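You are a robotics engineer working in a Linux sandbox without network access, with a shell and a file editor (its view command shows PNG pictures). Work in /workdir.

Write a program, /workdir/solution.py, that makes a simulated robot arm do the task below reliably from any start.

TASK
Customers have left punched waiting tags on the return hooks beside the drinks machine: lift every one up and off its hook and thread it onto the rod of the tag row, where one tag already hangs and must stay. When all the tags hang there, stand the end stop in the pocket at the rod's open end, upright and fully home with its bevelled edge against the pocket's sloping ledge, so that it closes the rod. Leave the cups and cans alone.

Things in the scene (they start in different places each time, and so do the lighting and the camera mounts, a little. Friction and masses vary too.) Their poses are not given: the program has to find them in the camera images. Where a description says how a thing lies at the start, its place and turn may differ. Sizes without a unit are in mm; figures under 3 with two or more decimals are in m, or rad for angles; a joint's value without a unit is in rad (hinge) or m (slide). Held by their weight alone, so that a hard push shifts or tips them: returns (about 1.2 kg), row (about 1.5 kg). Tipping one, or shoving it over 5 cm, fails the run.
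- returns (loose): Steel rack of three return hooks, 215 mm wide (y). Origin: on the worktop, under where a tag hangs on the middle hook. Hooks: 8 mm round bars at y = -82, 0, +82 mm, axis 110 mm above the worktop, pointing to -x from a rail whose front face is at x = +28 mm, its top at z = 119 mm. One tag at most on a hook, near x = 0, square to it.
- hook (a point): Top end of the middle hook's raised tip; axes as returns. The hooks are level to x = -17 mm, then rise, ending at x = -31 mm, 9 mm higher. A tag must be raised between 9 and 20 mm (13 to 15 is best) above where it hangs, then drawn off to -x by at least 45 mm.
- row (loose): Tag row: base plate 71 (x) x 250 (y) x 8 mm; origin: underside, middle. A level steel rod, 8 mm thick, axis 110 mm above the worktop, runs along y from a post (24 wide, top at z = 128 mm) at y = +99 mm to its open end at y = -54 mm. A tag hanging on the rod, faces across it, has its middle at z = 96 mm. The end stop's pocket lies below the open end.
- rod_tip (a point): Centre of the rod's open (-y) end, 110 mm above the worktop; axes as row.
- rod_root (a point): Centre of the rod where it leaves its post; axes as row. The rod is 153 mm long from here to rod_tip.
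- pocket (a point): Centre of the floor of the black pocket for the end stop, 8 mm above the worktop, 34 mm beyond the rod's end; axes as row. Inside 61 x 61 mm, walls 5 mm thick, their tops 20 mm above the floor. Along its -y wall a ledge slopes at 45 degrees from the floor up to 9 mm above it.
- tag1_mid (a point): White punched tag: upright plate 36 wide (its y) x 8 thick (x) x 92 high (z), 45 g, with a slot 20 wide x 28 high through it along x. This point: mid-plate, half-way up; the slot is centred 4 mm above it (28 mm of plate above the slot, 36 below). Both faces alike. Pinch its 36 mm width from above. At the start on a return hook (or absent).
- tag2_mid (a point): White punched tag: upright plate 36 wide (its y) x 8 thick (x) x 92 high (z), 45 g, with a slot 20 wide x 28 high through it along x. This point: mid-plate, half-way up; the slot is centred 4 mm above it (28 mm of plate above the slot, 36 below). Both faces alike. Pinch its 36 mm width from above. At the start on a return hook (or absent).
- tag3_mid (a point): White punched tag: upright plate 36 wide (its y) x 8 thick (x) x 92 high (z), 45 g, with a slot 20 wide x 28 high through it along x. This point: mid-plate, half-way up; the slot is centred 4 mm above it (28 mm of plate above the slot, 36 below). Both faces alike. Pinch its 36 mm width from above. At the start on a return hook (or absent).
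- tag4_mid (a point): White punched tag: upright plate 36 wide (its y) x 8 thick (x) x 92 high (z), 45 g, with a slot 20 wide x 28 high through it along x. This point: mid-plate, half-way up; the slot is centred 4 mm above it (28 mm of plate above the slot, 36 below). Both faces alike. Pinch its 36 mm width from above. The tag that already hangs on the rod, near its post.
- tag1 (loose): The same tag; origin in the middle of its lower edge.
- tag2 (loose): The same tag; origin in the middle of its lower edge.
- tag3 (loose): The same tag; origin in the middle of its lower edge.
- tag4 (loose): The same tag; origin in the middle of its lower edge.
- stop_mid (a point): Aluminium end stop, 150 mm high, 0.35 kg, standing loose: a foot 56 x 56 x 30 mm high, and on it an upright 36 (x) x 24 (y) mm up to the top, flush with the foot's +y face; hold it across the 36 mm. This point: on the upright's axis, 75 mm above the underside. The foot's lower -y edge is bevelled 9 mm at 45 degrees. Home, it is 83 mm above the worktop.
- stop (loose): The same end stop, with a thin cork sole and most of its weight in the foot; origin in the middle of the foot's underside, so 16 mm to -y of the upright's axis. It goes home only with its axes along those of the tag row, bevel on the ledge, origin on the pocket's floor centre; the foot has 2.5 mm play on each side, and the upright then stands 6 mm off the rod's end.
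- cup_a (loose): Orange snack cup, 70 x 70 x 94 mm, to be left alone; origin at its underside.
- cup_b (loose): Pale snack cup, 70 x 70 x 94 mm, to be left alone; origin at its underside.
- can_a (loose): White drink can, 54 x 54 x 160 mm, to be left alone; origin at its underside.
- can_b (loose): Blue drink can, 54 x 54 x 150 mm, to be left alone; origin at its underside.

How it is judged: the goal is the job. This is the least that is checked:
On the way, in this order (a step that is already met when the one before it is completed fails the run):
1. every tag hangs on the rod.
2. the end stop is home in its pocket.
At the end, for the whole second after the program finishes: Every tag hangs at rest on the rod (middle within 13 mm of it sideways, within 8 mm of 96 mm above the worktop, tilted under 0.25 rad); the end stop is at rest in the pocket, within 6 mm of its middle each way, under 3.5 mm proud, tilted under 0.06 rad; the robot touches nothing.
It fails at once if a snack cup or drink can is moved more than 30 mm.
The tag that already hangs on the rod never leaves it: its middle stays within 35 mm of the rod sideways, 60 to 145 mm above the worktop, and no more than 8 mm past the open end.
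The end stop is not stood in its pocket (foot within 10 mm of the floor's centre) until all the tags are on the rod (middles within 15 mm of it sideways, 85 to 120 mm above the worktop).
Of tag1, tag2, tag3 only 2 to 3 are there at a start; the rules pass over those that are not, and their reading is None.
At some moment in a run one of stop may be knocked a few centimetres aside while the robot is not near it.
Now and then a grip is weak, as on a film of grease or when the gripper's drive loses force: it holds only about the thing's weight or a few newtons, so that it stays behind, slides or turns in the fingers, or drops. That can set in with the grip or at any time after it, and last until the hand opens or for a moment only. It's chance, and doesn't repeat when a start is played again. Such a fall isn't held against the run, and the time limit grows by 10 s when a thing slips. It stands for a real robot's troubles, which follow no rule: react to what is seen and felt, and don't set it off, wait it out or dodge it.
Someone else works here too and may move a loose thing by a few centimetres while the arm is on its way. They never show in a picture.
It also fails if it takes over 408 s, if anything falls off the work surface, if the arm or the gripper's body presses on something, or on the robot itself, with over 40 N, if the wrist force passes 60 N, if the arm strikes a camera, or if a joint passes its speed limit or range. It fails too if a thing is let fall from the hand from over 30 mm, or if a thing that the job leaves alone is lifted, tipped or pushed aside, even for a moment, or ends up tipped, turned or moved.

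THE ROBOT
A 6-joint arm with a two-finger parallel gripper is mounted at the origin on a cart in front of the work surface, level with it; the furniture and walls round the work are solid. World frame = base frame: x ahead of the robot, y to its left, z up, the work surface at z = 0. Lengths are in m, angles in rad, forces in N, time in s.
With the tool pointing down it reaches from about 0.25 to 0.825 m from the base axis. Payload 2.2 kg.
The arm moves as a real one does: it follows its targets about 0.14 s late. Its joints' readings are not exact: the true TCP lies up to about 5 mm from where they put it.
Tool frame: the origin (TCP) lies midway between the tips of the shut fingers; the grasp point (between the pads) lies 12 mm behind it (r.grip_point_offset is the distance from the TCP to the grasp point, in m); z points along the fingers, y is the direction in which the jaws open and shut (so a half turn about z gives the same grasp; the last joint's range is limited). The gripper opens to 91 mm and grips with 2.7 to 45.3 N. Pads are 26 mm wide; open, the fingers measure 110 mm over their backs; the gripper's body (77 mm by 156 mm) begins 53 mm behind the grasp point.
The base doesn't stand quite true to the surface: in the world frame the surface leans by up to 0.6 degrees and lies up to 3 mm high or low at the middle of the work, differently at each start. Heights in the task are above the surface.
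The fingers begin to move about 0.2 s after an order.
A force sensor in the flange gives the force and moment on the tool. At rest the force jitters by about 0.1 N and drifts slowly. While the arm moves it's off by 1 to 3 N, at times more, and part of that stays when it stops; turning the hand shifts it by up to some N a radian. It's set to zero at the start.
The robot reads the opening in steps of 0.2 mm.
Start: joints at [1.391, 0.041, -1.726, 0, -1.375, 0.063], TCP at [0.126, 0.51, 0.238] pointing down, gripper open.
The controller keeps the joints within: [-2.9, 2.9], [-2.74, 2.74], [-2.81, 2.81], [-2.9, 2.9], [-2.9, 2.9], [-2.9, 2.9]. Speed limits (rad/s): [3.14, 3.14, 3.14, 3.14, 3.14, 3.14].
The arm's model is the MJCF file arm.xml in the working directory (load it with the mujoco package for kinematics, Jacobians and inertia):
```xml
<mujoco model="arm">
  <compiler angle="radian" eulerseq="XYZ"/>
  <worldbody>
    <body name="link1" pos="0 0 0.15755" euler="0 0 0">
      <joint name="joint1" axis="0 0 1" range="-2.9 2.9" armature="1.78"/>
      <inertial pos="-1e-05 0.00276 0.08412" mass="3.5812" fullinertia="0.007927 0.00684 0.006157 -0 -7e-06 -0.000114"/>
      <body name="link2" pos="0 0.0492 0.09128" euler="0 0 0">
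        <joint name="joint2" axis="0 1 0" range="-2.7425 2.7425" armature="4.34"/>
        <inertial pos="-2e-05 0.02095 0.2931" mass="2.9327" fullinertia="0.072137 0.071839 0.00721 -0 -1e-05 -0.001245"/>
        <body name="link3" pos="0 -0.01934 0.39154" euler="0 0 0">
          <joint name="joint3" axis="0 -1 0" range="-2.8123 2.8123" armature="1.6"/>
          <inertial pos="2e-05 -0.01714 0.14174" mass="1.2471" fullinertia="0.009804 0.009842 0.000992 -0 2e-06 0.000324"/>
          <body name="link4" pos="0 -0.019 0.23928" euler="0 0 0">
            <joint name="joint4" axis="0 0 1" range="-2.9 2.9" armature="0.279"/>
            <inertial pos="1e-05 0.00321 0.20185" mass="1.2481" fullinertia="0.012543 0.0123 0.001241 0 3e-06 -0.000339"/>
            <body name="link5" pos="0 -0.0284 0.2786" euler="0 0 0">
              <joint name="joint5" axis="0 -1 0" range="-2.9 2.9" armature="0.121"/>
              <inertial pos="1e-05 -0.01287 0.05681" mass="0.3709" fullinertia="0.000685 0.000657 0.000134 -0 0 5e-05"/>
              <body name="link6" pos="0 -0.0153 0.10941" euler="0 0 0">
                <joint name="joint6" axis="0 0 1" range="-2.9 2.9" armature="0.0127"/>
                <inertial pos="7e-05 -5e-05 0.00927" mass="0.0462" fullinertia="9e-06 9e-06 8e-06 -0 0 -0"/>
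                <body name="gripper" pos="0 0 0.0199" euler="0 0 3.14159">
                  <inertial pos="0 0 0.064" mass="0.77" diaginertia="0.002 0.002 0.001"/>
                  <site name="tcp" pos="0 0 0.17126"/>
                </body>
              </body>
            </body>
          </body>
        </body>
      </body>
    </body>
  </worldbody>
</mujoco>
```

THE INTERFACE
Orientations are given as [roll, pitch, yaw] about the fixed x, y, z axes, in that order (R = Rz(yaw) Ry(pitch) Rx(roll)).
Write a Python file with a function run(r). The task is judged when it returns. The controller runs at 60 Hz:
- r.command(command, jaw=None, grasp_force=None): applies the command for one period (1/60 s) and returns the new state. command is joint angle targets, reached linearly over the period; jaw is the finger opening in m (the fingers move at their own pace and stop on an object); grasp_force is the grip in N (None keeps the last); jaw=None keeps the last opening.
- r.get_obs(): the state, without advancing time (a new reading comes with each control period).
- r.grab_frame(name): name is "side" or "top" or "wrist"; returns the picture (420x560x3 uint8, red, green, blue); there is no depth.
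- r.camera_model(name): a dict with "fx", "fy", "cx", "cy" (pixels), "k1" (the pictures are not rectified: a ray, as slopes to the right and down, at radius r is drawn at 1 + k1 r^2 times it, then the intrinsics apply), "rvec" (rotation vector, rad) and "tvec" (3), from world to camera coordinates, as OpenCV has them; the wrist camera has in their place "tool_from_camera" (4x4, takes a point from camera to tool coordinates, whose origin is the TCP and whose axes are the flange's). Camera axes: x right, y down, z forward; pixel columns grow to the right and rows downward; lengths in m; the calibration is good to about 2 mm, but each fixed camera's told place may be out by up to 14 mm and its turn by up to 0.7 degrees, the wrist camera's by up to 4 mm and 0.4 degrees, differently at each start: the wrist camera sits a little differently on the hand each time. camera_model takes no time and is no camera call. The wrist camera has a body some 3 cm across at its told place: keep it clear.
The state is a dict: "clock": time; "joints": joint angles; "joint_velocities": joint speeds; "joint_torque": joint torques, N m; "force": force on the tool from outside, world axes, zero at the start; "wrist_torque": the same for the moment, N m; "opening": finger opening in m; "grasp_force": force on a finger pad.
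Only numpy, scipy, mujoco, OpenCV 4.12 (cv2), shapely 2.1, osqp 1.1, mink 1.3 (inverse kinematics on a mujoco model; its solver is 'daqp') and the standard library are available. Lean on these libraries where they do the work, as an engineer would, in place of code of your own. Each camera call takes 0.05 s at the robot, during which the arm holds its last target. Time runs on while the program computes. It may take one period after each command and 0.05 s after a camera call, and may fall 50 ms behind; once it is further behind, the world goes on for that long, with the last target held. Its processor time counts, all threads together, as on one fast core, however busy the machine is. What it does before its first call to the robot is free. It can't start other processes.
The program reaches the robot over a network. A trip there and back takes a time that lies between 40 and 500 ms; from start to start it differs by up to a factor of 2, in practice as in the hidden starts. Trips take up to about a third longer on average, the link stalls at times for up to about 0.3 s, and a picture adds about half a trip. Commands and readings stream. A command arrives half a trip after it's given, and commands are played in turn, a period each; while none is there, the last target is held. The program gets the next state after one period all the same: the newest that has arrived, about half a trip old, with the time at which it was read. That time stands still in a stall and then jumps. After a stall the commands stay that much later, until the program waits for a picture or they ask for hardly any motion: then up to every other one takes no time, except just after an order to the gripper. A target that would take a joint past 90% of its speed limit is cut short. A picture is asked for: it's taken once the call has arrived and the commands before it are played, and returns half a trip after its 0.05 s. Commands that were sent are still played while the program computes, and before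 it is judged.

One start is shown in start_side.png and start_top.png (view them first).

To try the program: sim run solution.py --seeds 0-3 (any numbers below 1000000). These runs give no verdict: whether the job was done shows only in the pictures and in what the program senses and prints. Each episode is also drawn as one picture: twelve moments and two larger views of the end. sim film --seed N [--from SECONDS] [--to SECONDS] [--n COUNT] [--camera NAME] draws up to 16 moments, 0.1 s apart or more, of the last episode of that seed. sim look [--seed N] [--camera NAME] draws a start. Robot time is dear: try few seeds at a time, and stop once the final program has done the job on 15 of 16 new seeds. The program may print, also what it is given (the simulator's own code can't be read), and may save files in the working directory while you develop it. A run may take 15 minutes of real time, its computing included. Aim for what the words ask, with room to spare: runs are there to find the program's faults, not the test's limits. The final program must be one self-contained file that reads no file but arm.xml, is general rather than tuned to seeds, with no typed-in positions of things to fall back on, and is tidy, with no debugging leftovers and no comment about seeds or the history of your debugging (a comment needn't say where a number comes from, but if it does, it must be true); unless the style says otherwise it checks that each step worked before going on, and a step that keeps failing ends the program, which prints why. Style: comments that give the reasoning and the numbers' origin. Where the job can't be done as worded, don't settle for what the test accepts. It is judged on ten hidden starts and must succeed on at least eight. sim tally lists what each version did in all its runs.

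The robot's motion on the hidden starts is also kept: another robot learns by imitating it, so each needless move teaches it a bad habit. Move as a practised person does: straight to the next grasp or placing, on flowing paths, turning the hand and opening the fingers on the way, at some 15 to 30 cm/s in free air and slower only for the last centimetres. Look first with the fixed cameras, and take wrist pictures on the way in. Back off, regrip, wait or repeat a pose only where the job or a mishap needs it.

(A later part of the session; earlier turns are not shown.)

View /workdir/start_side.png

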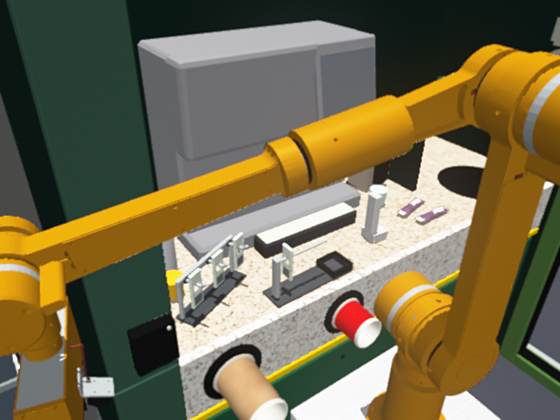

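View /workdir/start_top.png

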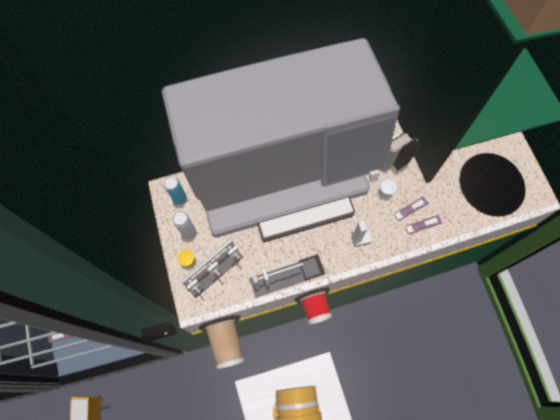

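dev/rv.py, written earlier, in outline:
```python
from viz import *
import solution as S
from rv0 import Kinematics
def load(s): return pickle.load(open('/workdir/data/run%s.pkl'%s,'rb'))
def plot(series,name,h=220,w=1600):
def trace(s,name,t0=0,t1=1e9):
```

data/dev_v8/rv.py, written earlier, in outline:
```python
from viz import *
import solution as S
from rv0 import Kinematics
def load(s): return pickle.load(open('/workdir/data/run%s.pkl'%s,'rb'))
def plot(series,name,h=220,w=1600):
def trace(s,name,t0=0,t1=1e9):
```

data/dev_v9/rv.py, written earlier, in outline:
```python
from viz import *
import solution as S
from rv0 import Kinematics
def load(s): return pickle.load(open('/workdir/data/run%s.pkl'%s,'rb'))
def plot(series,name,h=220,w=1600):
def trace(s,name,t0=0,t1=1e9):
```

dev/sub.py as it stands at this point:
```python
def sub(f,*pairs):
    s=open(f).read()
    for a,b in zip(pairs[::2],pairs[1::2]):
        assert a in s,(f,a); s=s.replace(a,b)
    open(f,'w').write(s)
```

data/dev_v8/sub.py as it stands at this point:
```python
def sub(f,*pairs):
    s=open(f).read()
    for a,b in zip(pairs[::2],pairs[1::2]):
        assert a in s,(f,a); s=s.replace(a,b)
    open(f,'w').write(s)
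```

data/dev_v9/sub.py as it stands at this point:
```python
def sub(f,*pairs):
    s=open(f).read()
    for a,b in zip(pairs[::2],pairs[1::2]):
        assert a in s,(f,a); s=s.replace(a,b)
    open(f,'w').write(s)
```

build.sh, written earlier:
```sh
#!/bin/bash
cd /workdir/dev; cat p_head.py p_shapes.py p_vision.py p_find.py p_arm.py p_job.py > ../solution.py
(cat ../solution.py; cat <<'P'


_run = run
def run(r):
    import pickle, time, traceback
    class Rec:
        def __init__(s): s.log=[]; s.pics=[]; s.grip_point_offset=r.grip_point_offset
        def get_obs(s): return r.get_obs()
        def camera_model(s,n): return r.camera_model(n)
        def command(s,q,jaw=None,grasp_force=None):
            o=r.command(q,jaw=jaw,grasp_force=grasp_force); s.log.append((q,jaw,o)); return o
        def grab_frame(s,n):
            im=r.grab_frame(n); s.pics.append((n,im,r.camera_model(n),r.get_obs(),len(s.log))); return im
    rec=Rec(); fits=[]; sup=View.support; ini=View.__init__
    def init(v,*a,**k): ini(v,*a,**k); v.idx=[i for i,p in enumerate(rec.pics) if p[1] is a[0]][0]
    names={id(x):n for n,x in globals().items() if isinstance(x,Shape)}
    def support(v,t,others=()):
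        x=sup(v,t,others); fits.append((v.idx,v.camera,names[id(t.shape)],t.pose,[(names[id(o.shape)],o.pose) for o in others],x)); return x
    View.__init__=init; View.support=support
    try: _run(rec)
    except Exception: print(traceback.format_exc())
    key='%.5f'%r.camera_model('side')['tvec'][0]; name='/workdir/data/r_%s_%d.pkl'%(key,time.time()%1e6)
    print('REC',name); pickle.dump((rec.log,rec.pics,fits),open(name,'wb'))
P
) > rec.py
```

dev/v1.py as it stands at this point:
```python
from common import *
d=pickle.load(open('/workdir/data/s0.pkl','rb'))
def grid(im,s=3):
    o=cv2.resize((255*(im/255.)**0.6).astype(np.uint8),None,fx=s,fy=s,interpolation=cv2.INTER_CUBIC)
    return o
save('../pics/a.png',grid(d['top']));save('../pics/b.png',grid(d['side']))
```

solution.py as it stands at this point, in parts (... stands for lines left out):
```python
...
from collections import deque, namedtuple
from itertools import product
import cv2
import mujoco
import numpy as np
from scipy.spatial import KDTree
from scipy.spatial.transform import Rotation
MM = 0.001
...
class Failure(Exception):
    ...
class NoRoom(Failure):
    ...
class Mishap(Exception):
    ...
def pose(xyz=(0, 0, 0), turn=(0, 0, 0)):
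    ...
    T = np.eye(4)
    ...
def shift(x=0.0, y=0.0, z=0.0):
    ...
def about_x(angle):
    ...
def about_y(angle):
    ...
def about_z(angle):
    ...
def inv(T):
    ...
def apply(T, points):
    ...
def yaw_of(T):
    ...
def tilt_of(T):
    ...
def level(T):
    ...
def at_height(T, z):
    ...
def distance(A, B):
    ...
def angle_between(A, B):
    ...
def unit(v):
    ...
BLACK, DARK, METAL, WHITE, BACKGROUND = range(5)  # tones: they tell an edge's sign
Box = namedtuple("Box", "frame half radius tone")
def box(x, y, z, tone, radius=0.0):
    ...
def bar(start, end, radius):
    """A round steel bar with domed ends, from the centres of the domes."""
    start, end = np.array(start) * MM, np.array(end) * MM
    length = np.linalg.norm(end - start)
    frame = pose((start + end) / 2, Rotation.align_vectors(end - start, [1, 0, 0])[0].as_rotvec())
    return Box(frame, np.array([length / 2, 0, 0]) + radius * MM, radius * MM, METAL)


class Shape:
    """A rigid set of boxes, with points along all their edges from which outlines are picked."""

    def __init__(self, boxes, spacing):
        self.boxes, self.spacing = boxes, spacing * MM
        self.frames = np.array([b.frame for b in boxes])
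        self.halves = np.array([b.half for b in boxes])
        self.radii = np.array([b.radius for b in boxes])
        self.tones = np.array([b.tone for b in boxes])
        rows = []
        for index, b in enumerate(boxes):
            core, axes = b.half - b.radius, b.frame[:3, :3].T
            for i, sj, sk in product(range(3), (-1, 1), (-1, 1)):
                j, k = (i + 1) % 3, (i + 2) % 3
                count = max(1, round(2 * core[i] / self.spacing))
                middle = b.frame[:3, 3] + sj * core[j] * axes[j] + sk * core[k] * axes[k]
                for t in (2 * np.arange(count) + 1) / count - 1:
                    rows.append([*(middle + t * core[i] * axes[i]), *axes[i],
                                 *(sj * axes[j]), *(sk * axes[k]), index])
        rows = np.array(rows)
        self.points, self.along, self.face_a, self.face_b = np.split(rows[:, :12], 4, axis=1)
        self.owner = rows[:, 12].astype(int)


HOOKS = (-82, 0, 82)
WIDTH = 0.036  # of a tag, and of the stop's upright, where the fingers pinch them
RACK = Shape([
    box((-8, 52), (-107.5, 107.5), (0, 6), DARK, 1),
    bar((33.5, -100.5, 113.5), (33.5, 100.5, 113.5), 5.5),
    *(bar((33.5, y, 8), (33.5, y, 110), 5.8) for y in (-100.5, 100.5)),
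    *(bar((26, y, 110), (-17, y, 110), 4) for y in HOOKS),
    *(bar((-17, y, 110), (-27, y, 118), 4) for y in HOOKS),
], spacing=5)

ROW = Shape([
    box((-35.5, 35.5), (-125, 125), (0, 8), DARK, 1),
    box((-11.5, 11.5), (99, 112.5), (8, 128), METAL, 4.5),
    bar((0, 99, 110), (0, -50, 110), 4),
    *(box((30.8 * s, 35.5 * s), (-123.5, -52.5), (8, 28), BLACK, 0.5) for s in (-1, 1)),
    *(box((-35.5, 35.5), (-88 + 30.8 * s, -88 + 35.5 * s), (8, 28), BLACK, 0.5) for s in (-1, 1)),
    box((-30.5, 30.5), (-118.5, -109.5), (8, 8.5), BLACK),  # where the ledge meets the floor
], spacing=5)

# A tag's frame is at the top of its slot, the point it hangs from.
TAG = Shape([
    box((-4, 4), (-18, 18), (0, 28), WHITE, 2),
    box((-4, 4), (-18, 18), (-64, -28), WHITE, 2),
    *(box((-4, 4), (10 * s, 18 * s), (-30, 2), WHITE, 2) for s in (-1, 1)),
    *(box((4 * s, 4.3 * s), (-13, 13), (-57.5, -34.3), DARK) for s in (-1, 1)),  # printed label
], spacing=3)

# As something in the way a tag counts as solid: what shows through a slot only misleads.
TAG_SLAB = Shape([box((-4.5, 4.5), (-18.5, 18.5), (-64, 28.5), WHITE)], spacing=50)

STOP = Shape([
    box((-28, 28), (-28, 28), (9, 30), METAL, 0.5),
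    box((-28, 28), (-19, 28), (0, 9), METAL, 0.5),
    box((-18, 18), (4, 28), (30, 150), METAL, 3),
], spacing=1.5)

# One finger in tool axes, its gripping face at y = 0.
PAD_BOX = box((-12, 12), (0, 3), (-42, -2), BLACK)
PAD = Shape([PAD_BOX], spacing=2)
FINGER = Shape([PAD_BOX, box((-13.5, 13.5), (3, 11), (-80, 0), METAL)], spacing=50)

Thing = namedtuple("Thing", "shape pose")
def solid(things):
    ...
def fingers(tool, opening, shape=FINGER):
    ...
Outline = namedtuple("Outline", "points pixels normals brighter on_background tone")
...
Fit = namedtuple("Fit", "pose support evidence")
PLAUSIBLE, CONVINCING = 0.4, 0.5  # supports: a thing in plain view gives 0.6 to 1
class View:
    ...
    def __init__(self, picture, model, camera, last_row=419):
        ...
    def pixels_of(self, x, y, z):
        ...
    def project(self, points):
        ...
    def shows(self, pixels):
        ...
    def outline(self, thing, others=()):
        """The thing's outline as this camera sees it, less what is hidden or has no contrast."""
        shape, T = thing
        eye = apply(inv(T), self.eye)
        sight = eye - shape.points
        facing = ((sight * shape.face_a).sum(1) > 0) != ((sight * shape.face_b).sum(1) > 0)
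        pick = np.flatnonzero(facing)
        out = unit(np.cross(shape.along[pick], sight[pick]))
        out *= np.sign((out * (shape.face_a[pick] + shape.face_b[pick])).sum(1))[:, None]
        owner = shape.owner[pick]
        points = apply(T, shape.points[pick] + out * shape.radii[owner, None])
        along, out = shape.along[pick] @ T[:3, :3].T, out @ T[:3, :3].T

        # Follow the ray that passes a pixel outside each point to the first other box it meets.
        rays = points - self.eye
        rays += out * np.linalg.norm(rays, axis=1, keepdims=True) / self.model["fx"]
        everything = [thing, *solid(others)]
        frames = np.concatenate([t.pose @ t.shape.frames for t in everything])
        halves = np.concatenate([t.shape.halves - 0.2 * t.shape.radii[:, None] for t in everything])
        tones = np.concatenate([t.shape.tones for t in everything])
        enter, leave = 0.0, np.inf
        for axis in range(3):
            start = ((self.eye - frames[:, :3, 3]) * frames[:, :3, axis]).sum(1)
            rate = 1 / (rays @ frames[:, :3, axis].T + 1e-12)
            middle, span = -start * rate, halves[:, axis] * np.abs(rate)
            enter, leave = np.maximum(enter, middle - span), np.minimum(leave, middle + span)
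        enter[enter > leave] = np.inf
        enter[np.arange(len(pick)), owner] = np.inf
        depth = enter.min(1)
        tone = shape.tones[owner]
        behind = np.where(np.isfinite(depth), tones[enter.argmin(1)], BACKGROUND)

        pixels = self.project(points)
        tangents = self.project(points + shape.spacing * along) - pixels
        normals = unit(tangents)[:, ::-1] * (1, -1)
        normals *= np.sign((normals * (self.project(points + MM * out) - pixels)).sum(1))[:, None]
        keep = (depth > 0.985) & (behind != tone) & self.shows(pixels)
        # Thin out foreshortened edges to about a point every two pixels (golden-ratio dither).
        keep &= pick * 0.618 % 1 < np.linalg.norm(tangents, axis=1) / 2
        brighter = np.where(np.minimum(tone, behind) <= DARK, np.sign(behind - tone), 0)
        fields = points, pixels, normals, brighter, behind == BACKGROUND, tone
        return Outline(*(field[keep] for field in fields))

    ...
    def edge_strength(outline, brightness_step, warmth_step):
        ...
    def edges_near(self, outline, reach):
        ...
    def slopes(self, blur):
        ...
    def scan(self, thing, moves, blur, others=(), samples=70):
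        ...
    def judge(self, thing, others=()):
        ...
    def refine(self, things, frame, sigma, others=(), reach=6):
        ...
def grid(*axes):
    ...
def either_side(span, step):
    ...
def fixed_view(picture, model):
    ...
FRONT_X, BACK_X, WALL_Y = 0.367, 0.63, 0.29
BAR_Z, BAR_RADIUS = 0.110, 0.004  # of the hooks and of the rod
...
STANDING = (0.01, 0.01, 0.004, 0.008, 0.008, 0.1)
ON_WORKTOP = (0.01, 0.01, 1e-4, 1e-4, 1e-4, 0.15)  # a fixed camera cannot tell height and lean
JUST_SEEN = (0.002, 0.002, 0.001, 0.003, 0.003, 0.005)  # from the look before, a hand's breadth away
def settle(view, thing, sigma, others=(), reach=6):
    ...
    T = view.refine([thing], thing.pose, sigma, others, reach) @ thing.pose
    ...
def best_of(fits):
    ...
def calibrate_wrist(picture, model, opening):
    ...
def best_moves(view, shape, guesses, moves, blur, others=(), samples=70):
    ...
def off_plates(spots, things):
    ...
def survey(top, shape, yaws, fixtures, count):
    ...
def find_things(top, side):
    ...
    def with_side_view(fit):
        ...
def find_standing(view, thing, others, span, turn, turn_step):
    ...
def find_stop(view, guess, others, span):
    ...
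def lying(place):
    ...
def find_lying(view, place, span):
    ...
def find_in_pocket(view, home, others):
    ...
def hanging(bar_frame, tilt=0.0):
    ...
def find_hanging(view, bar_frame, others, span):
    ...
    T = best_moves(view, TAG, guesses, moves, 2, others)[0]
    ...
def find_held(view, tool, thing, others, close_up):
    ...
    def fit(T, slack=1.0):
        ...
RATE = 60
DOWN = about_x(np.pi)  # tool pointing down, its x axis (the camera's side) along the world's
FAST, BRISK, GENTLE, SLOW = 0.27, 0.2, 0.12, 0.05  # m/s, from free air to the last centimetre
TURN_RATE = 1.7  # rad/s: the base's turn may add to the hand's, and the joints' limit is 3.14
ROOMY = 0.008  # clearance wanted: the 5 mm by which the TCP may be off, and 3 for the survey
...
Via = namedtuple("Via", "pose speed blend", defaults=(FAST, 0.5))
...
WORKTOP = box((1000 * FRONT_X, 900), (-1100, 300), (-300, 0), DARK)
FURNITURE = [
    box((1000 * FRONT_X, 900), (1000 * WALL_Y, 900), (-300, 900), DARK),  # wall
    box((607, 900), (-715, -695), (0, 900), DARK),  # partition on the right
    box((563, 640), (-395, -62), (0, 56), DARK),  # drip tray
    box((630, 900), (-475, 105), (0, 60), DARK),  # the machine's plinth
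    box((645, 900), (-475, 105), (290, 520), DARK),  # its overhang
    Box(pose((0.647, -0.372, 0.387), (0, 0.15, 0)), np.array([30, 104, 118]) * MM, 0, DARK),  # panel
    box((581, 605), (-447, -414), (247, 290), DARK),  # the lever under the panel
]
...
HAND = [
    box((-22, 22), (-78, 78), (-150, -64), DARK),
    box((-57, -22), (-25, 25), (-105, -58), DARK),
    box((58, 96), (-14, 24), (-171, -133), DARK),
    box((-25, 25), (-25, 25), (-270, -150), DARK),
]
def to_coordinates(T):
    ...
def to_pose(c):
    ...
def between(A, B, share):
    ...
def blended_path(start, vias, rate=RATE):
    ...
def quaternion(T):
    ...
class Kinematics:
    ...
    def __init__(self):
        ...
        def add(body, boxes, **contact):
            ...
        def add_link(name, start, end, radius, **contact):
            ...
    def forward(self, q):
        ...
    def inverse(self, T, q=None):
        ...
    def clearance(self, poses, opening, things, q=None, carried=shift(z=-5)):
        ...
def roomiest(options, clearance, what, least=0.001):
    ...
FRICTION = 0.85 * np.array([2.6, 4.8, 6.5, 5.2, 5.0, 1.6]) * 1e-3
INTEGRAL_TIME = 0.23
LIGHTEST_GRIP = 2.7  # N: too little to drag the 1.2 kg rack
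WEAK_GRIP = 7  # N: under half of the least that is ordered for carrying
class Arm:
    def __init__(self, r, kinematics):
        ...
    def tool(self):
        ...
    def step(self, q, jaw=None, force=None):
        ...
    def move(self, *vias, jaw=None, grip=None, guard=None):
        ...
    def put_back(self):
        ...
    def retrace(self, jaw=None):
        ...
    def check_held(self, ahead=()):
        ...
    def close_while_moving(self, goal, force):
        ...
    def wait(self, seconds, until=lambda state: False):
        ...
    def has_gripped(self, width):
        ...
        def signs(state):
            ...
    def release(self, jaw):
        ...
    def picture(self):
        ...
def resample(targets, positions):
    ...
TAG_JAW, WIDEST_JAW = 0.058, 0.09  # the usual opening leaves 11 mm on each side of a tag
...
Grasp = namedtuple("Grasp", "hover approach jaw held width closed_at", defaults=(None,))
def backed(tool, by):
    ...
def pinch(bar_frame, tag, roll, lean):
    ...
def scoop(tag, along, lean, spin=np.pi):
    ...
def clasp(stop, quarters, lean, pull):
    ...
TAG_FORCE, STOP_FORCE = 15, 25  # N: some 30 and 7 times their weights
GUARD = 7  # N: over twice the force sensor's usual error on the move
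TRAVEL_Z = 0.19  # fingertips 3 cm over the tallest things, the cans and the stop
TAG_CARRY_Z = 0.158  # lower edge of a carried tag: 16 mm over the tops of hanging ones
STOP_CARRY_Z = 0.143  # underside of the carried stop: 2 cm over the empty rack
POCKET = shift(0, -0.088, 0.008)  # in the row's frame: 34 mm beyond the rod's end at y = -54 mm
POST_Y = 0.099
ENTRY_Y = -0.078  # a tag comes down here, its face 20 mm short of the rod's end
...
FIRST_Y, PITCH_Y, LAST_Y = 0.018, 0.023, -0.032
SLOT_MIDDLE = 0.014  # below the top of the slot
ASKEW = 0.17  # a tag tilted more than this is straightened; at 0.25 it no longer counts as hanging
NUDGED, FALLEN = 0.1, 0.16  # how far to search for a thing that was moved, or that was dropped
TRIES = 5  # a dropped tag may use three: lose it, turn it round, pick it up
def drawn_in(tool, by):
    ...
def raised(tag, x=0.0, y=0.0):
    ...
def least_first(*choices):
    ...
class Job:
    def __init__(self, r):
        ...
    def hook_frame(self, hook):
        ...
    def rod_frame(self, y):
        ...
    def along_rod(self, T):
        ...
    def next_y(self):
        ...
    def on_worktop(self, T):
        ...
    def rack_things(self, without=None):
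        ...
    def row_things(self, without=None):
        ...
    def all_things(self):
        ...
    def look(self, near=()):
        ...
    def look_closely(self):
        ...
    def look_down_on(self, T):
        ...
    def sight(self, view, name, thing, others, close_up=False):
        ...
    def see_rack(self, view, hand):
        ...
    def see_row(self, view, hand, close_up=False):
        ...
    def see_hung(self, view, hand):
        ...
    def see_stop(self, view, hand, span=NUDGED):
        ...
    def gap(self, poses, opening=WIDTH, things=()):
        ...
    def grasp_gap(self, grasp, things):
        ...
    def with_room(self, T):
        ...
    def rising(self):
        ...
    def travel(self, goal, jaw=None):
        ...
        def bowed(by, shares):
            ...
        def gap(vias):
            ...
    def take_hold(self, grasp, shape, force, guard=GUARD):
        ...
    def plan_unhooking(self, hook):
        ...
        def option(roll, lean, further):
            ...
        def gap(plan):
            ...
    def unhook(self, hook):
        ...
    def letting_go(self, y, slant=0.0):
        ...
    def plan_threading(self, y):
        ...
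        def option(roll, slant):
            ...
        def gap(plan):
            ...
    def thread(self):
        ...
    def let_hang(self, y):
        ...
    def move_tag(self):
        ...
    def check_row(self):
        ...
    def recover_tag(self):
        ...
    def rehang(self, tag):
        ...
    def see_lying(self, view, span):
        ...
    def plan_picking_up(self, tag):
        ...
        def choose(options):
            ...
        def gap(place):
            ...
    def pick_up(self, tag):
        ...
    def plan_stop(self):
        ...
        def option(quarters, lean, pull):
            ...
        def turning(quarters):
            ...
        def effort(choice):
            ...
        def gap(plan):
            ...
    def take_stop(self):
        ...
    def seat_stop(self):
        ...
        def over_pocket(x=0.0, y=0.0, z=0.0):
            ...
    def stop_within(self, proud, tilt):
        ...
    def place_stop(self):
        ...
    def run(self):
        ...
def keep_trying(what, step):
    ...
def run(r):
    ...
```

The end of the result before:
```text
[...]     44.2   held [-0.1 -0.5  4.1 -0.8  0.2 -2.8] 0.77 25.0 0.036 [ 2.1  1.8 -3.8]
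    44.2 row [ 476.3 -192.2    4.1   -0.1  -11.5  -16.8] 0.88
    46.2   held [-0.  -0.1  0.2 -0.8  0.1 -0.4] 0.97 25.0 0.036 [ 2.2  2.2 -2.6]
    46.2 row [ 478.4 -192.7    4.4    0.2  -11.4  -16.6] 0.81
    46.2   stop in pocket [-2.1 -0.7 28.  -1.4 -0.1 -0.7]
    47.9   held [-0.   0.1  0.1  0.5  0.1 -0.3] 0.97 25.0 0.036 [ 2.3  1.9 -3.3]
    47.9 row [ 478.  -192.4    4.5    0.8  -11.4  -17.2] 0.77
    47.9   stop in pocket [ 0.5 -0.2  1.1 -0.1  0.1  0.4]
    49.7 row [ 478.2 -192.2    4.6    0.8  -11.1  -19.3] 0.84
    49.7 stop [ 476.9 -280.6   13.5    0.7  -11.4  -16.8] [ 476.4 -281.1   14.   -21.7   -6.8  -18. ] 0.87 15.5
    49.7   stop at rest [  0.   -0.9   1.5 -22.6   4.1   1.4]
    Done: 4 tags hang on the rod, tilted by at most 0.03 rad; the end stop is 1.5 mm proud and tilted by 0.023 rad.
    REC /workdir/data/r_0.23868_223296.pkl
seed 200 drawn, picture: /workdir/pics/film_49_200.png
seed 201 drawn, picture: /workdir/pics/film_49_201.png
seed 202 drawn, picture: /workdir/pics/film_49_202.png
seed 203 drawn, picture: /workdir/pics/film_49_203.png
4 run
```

```bash
cd /workdir/dev && grep -A75 "^seed 200" ../data/all.txt | tail -76 | grep -v "hung\|hook" | sed -n 1,60p; python -c "
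from rv import *
log,pics,fits=load(200); print(len(pics),[round(p[3]['clock'],1) for p in pics])
n=len(pics); sheet(200,'../pics/a.png',list(range(n-6,n)),1,3)"
```

View /workdir/pics/a.png

```text
    4.6 grasp [491.6  25.3 110.3  -1.  -13.7 177. ] 0.058
    9.2   held [-1.6 -0.  -1.7 -0.3 -4.1  1.4] 0.84 15.0 0.0358 [-0.2 -0.6 -0.6]
    9.2 row [ 436.9 -199.6    1.4   -3.5  -14.6  -42.6] 0.93
    11.5   held [ 0.  -0.   0.2 -0.1 -1.  -0.1] 0.83 15.0 0.0358 [-0.4 -0.1 -0.4]
    11.5 row [ 437.1 -198.4    1.3   -3.1  -15.   -44.5] 0.77
    11.5   rod in tag [ 1.2 -0.1 -5.8  0.1  0.8 -1.5] slant 0
    11.5   error 0.1 1.7
    14.3 rack [478.3 106.4   3.5  -0.4 -13.5 174.7] 0.83
    14.3 grasp [481.8 107.2 109.6  -0.4 -13.5 174.7] 0.058
    19.5   held [-0.3 -0.1 -0.8 -1.5 -6.8  0.8] 0.83 15.0 0.0358 [-0.2  0.4 -1.2]
    19.5 row [ 438.3 -201.1    1.1   -4.5  -18.3  -43.1] 0.93
    21.6   held [-0.1  0.   0.1 -0.   0.4  0. ] 0.87 15.0 0.0358 [-0.3  0.1 -0.4]
    21.6 row [ 437.  -198.8    2.1   -5.1  -16.9  -44. ] 0.69
    21.6   rod in tag [ 2.4  1.3 -4.7  1.8  0.  -0.9] slant 0
    21.6   error -1.2 0.5
    23.7 row [ 436.9 -199.     2.5   -1.2  -15.7  -45.6] 0.85
    26.3 stop [  513.3  -438.9     4.1     0.     -0.  -2434. ] [  509.3  -437.3     2.7     5.9     7.4 -2422.7] 0.91 15.8
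    26.3 grasp [ 521.5 -452.3  108.   -77.7 -186.9 -849.7] 0.066
    31.4   held [-0.1 -0.6  1.4 -7.1  1.8  5.4] 0.63 25.0 0.036 [ 0.1  0.7 -4.1]
    31.4 row [ 436.  -198.7    1.1   -4.7  -15.2  -44.5] 0.87
    33.0   held [-0.3  4.3 -0.7 59.6  2.1 -0.8] 0.88 25.0 0.036 [-0.6  0.3 -3.8]
    33.0 row [ 436.4 -199.5    1.2   -4.7  -16.5  -44.8] 0.93
    33.0   stop in pocket [-0.6  4.  27.2 59.5  3.4 -0.7]
    34.6   held [ 0.   0.   0.1  0.4 -0.1  0. ] 0.86 25.0 0.036 [-0.4  3.4 -2.7]
    34.6 row [ 436.3 -199.7    1.1   -4.8  -16.7  -44.5] 0.93
    34.6   stop in pocket [ 0.1  1.1  1.   2.1  0.4 -0.8]
    36.2 row [ 436.2 -199.3    1.5   -5.1  -16.1  -44.7] 0.9
    36.2 stop [ 432.4 -286.5   10.5   -2.7  -16.3  -45.3] [ 431.5 -291.5   21.2 -140.3  -12.6  -52.8] 0.89 14.2
    36.2   stop at rest [  -0.2   -4.4   11.3 -135.3    0.4   -7. ]
    While trying to stand the end stop in its pocket: the end stop is not fully home
    37.9 stop [ 432.4 -286.5    1.5    0.     0.   -45.3] [ 432.7 -287.7   13.    -6.5  -18.3  -52.2] 0.77 11.3
    Done: 3 tags hang on the rod, tilted by at most 0.01 rad; the end stop is 3.1 mm proud and tilted by 0.003 rad.
    REC /workdir/data/r_0.22301_223285.pkl
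seed 201: ran (48.03 s, 1.5 s of it while the program computed)
  peaks (forces smoothed over 0.04 s; joint_speed as a share of its limit): {'wrist_N': 4.12, 'joint_speed': 0.69}
  printed:
    4.4 rack [ 464.4  152.2    2.9    6.    -7.4 -113.5] 0.82
    4.4 grasp [ 458.5  152.2  108.9    6.    -7.4 -113.5] 0.058
    9.5   held [-0.8 -0.1 -1.2 -1.5 -3.4  0.6] 0.85 15.0 0.0358 [ 0.2  0.9 -0. ]
    9.5 row [ 434.  -161.4   -1.9    0.8  -13.8   19.5] 0.91
    11.8   held [ 0.1 -0.   0.1 -0.1 -0.4 -0.1] 0.71 15.0 0.0358 [0.1 0.7 0.9]
    11.8 row [ 432.8 -158.8   -1.9    2.   -13.5   18. ] 0.71
    11.8   rod in tag [ 2.5  1.2 -5.7  0.5 -0.8 -1.3] slant 0
    11.8   error -1.1 1.6
    15.1 rack [ 463.9  151.6    2.2    6.6   -7.2 -114.9] 0.82
    15.1 grasp [ 451.    69.8  107.6    6.6   -7.2 -114.9] 0.058
    19.8   held [-0.6 -0.1 -1.2 -0.6 -8.6  0.8] 0.85 15.0 0.0358 [-0.   1.   0.5]
    19.8 row [ 434.4 -161.1   -2.     1.3  -15.7   19. ] 0.92
    22.0   held [-0.  -0.   0.  -0.   0.4  0.1] 0.87 15.0 0.0358 [0.6 0.5 0.5]
    22.0 row [ 432.8 -159.4   -1.1    0.9  -14.8   19. ] 0.66
    22.0   rod in tag [ 1.9  1.5 -4.3  0.4  0.1  0. ] slant 0
    22.0   error -1.5 0.5
    25.6 rack [ 464.9  152.     2.5    6.4   -9.3 -115.3] 0.75
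--
seed 200 drawn, picture: /workdir/pics/film_49_200.png
seed 201 drawn, picture: /workdir/pics/film_49_201.png
seed 202 drawn, picture: /workdir/pics/film_49_202.png
seed 203 drawn, picture: /workdir/pics/film_49_203.png
4 run
16 [0.2, 0.5, 0.8, 4.6, 9.2, 11.5, 14.3, 19.5, 21.6, 23.7, 26.3, 31.4, 33.0, 34.6, 36.2, 37.9]
```

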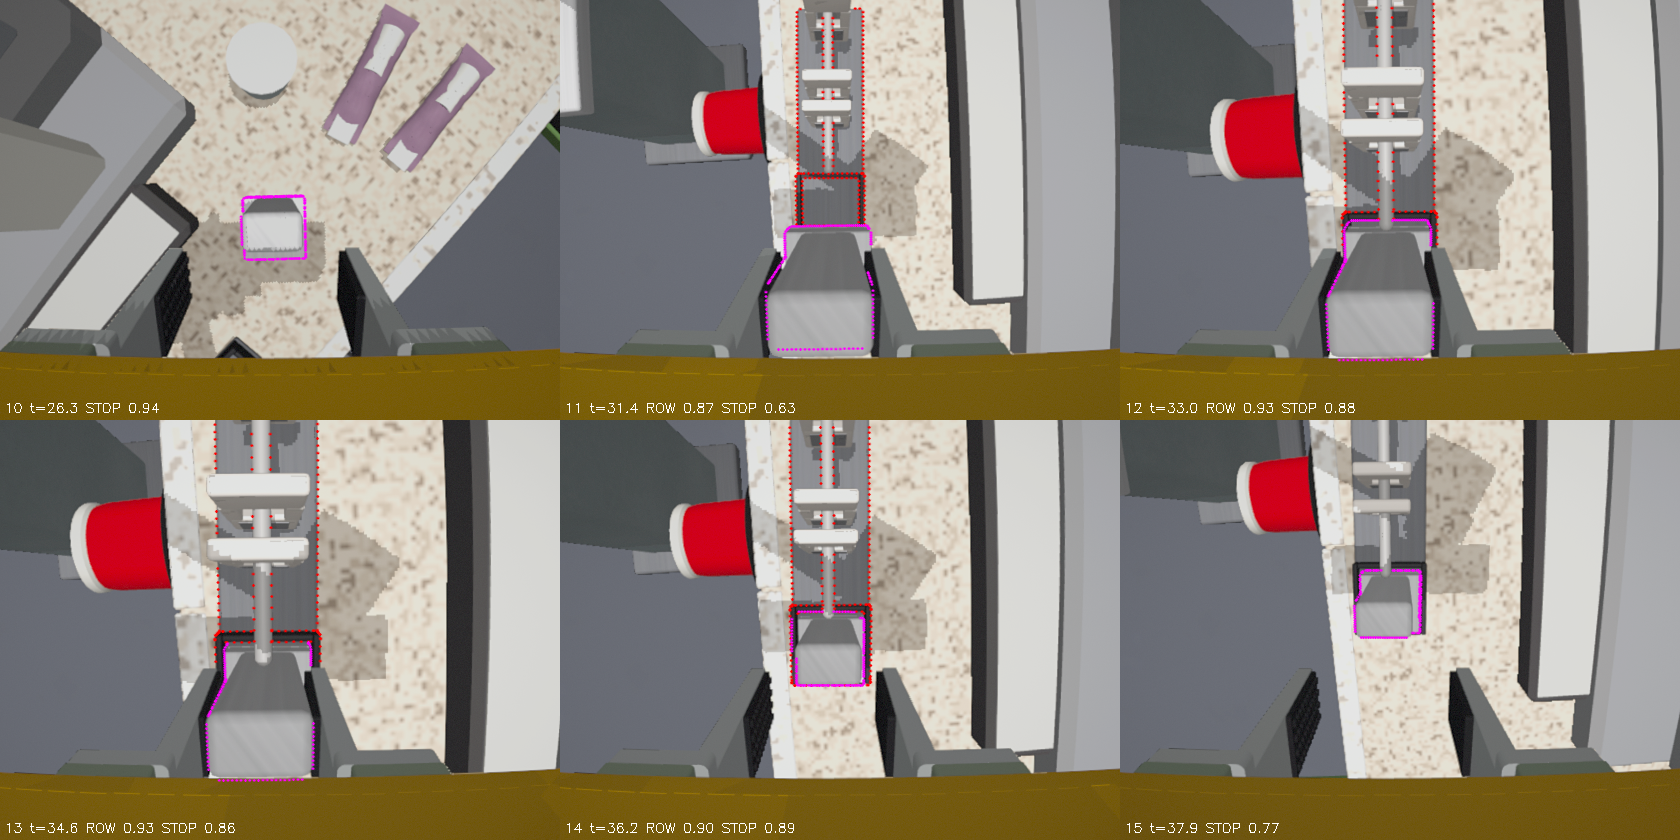

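```bash
cd /workdir/dev && cat > t40.py <<'E'
from rv import *
log,pics,fits=load(200)
ims=[]
for i in (11,12,13,14):
    p=pics[i]; fs=[f for f in fits if f[0]==i and f[2]=='STOP']
    for f in fs: print(i,d6(inv(fs[0][3])@f[3]),np.round(f[5],2) if not hasattr(f[5],'support') else f[5][1:])
    raw=cv2.resize(p[1][170:370,180:360],None,fx=2.5,fy=2.5,interpolation=cv2.INTER_CUBIC)
    row=[raw]
    for f in (fs[0],max(fs,key=lambda f:f[5][0])):
        o=raw.copy(); v=View(p[1],p[2],f[1],350); ol=v.outline(Thing(STOP,f[3]),[Thing(getattr(S,a),b) for a,b in f[4]])
        for q in ol.pixels: cv2.circle(o,tuple(np.round(((q-(180,170)+.5)*2.5-.5)*4).astype(int)),4,(255,0,255),-1,cv2.LINE_AA,2)
        row.append(o)
    ims.append(np.vstack(row))
save('../pics/a.png',np.hstack(ims))
E
python t40.py
```

View /workdir/pics/a.png

```text
11 [ 0.  0.  0.  0. -0. -0.] [ 0.63 15.08]
11 [-0.01 -0.01 -0.2   2.19  0.03  4.5 ] [ 0.63 15.04]
11 [   0.43  -46.44   10.74 -293.99   -2.71    0.12] [0.39 6.44]
11 [ -1.31  39.43 -45.98 230.94   1.14  -2.27] [0.56 4.59]
11 [-0.04 -0.01 -0.77 11.62 -0.38  5.31] [ 0.61 14.25]
11 [  1.1   34.99 -31.76 167.95  -1.28  -2.84] [0.43 0.86]
12 [ 0.  0.  0. -0. -0. -0.] [ 0.69 17.33]
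12 [-0.09  0.1  -0.29 27.81  0.82  3.63] [ 0.84 22.4 ]
12 [-0.31  4.36 -0.83 59.66  2.06 -1.02] [ 0.88 24.53]
12 [ 0.03 -0.01 -0.41  3.4   0.2   6.21] [ 0.69 16.69]
12 [  1.59  78.35   6.38 561.31  -6.82   7.84] [ 0.39 -8.36]
12 [  1.39  56.77   5.1  463.07  -9.22  -1.25] [0.43 1.7 ]
13 [ 0. -0. -0. -0.  0. -0.] [ 0.86 19.2 ]
14 [ 0.  0.  0. -0.  0. -0.] [0.48 4.57]
14 [  0.12 -10.46  -0.65  -0.95  -0.19  13.01] [0.44 2.13]
14 [  125.91   -61.      -0.14   -10.46    -0.59 -1489.83] [ 0.25 -3.4 ]
14 [  -0.61   11.78   -5.05    7.91    0.98 1580.75] [0.43 2.56]
14 [  125.05   -67.82     1.93   -23.82    -9.38 -3050.34] [0.38 0.25]
14 [  125.05   -67.82     1.93   -23.82    -9.38 -3050.34] [0.38 0.25]
14 [ -3.84  -6.42  -1.7    3.62   5.   267.53] [ 0.25 -4.68]
14 [   7.94   12.44    0.15    4.2    -1.84 1242.72] [ 0.31 -3.52]
14 [  132.25  -106.12    -3.78    -3.41    -4.54 -1406.58] [ 0.33 -2.68]
14 [   8.08   13.07   -0.48    5.38    0.23 -480.78] [ 0.26 -5.79]
14 [   5.91   14.44    1.67    5.77    0.21 -680.45] [ 0.25 -5.63]
14 [  125.47   -67.65     1.58   -17.71    -6.34 -3029.46] [ 0.36 -0.53]
14 [-0.05  0.03 -0.51  0.02 -1.04 -0.88] [0.48 4.45]
14 [  -0.19   -0.02   -2.87    5.36    7.48 1570.54] [ 0.34 -2.71]
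14 [   0.23   -0.12    1.13   -2.42    8.24 3138.15] [ 0.38 -2.46]
14 [    0.12    -0.32     1.21     1.09    -2.71 -1562.14] [0.44 0.79]
14 [ 64.81 -69.32  12.36  -1.92 -13.99  21.  ] [ 0.73 12.61]
14 [  63.83  -72.86   21.75 -139.66  -16.33    9.39] [ 0.89 14.15]
14 [ 64.81 -69.32  12.36  -1.92 -13.99  21.  ] [ 0.73 12.61]
14 [  63.74  -77.36   21.73 -297.93   -6.22   -9.  ] [0.66 7.08]
14 [  66.74  -74.14   20.11 -163.99 -156.66   18.97] [0.71 9.15]
14 [ 59.66 -67.29  12.58   9.2  142.19 -50.94] [0.5  2.34]
```

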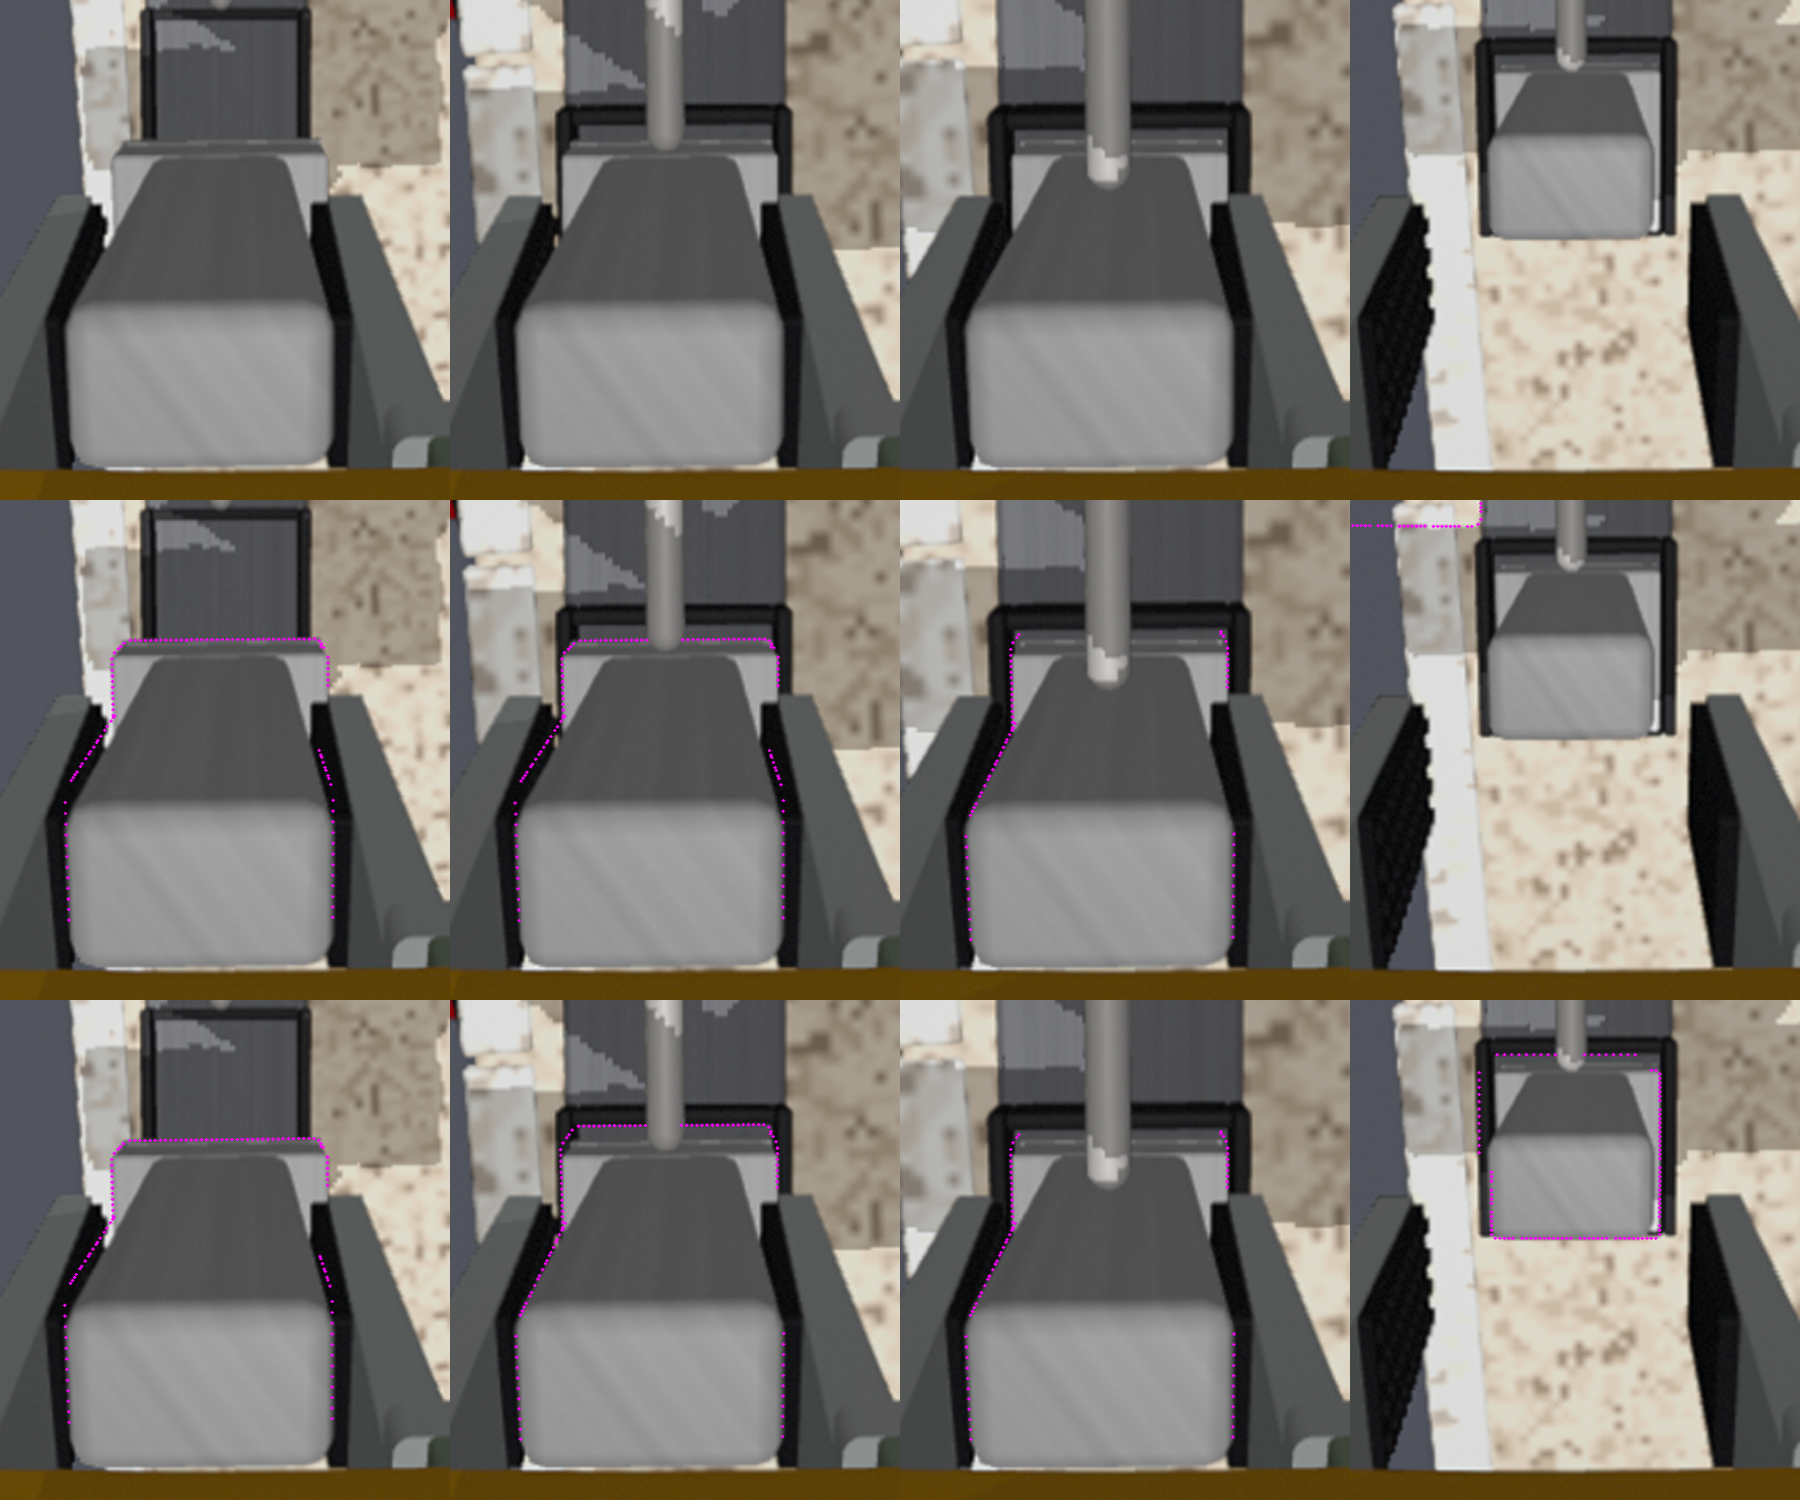

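```bash
cd /workdir/dev && cp -r /workdir/dev /workdir/data/dev_v10 && cp ../solution.py old_sol.py && cat > e1.py <<'E'
from sub import sub
sub('p_shapes.py',
'''    """A rigid set of boxes, with points along all their edges from which outlines are picked."""

    def __init__(self, boxes, spacing):''',
'''    """A rigid set of boxes, with points along all their edges from which outlines are picked.

    On a shaded one the tops look lighter than the sides, so the creases between them show too.
    """

    def __init__(self, boxes, spacing, shaded=False):''',
'''        self.owner = rows[:, 12].astype(int)
''',
'''        self.owner = rows[:, 12].astype(int)
        self.creased = shaded & ((self.face_a + self.face_b)[:, 2] > 0.5)
        for b in boxes:  # there is no crease where another box stands on the edge
            above = apply(inv(b.frame), self.points + (0, 0, 4 * MM))
            self.creased &= (np.abs(above) > b.half).any(1)
''',
'''], spacing=1.5)''','''], spacing=1.5, shaded=True)''')
sub('p_vision.py',
'''        facing = ((sight * shape.face_a).sum(1) > 0) != ((sight * shape.face_b).sum(1) > 0)
        pick = np.flatnonzero(facing)
        out = unit(np.cross(shape.along[pick], sight[pick]))
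        out *= np.sign((out * (shape.face_a[pick] + shape.face_b[pick])).sum(1))[:, None]
        owner = shape.owner[pick]
        points = apply(T, shape.points[pick] + out * shape.radii[owner, None])
''',
'''        faces = sum((sight * face).sum(1) > 0 for face in (shape.face_a, shape.face_b))  # in view
        pick = np.flatnonzero((faces == 1) | ((faces == 2) & shape.creased))
        owner, crease = shape.owner[pick], faces[pick] == 2
        corner = unit(shape.face_a[pick] + shape.face_b[pick])
        out = unit(np.cross(shape.along[pick], sight[pick]))  # at a crease, towards the top face
        out *= np.sign(np.where(crease, out[:, 2], (out * corner).sum(1)))[:, None]
        rounding = np.where(crease[:, None], corner, out) * shape.radii[owner, None]
        points = apply(T, shape.points[pick] + rounding)
''',
'''        behind = np.where(np.isfinite(depth), tones[enter.argmin(1)], BACKGROUND)
''',
'''        behind = np.where(np.isfinite(depth), tones[enter.argmin(1)], BACKGROUND)
        behind[crease] = WHITE
''',
'''np.where(np.minimum(tone, behind) <= DARK, np.sign''','''np.where(crease | (np.minimum(tone, behind) <= DARK), np.sign''')
E
python e1.py; cd ..; dev/build.sh; cd dev; cat viz.py; cat recwrap.py 2>/dev/null | head -60; ls; ls ../data/r_*.pkl | wc -l
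```

```text
import sys; sys.path.insert(0,'/workdir')
from solution import *
from common import save, pickle, glob
import time
np.set_printoptions(precision=2,suppress=True,linewidth=200)
def draw(img,v,things,s=3,extra=(),gam=0.7):
    o=cv2.resize((255*(img/255.)**gam).astype(np.uint8),None,fx=s,fy=s,interpolation=cv2.INTER_CUBIC)
    cols=[(255,0,0),(0,200,0),(0,80,255),(255,0,255),(0,200,200),(255,128,0)]
    for i,t in enumerate(things):
        ol=v.outline(t,[*things[:i],*things[i+1:],*extra])
        for p in ol.pixels: cv2.circle(o,tuple(np.round(((p+.5)*s-.5)*4).astype(int)),int(s*1.7),cols[i%6],-1,cv2.LINE_AA,2)
    return o
def d6(T): return np.r_[T[:3,3]*1000,Rotation.from_matrix(T[:3,:3]).as_rotvec()*1000]
build.sh
common.py
e1.py
full.py
go.sh
inj.sh
inj_113.py
inj_114.py
inj_123.py
inj_124.py
inj_125.py
inj_126.py
inj_128.py
inj_147.py
inject.py
old_sol.py
p_arm.py
p_find.py
p_head.py
p_job.py
p_shapes.py
p_vision.py
probe0.py
probe1.py
probe2.py
probe2_tail.py
probe3.py
probe3_tail.py
rec.py
rv.py
rv0.py
sub.py
t1.py
t10.py
t11.py
t12.py
t13.py
t14.py
t15.py
t16.py
t17.py
t18.py
t2.py
t20.py
t21.py
t22.py
t23.py
t24.py
t25.py
t26.py
t27.py
t28.py
t29.py
t3.py
t30.py
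t31.py
t32.py
t33.py
t34.py
t35.py
t36.py
t4.py
t40.py
t5.py
t6.py
t7.py
t8.py
t9.py
v0.py
v1.py
v2.py
v3.py
v4.py
v5.py
viz.py
33
```

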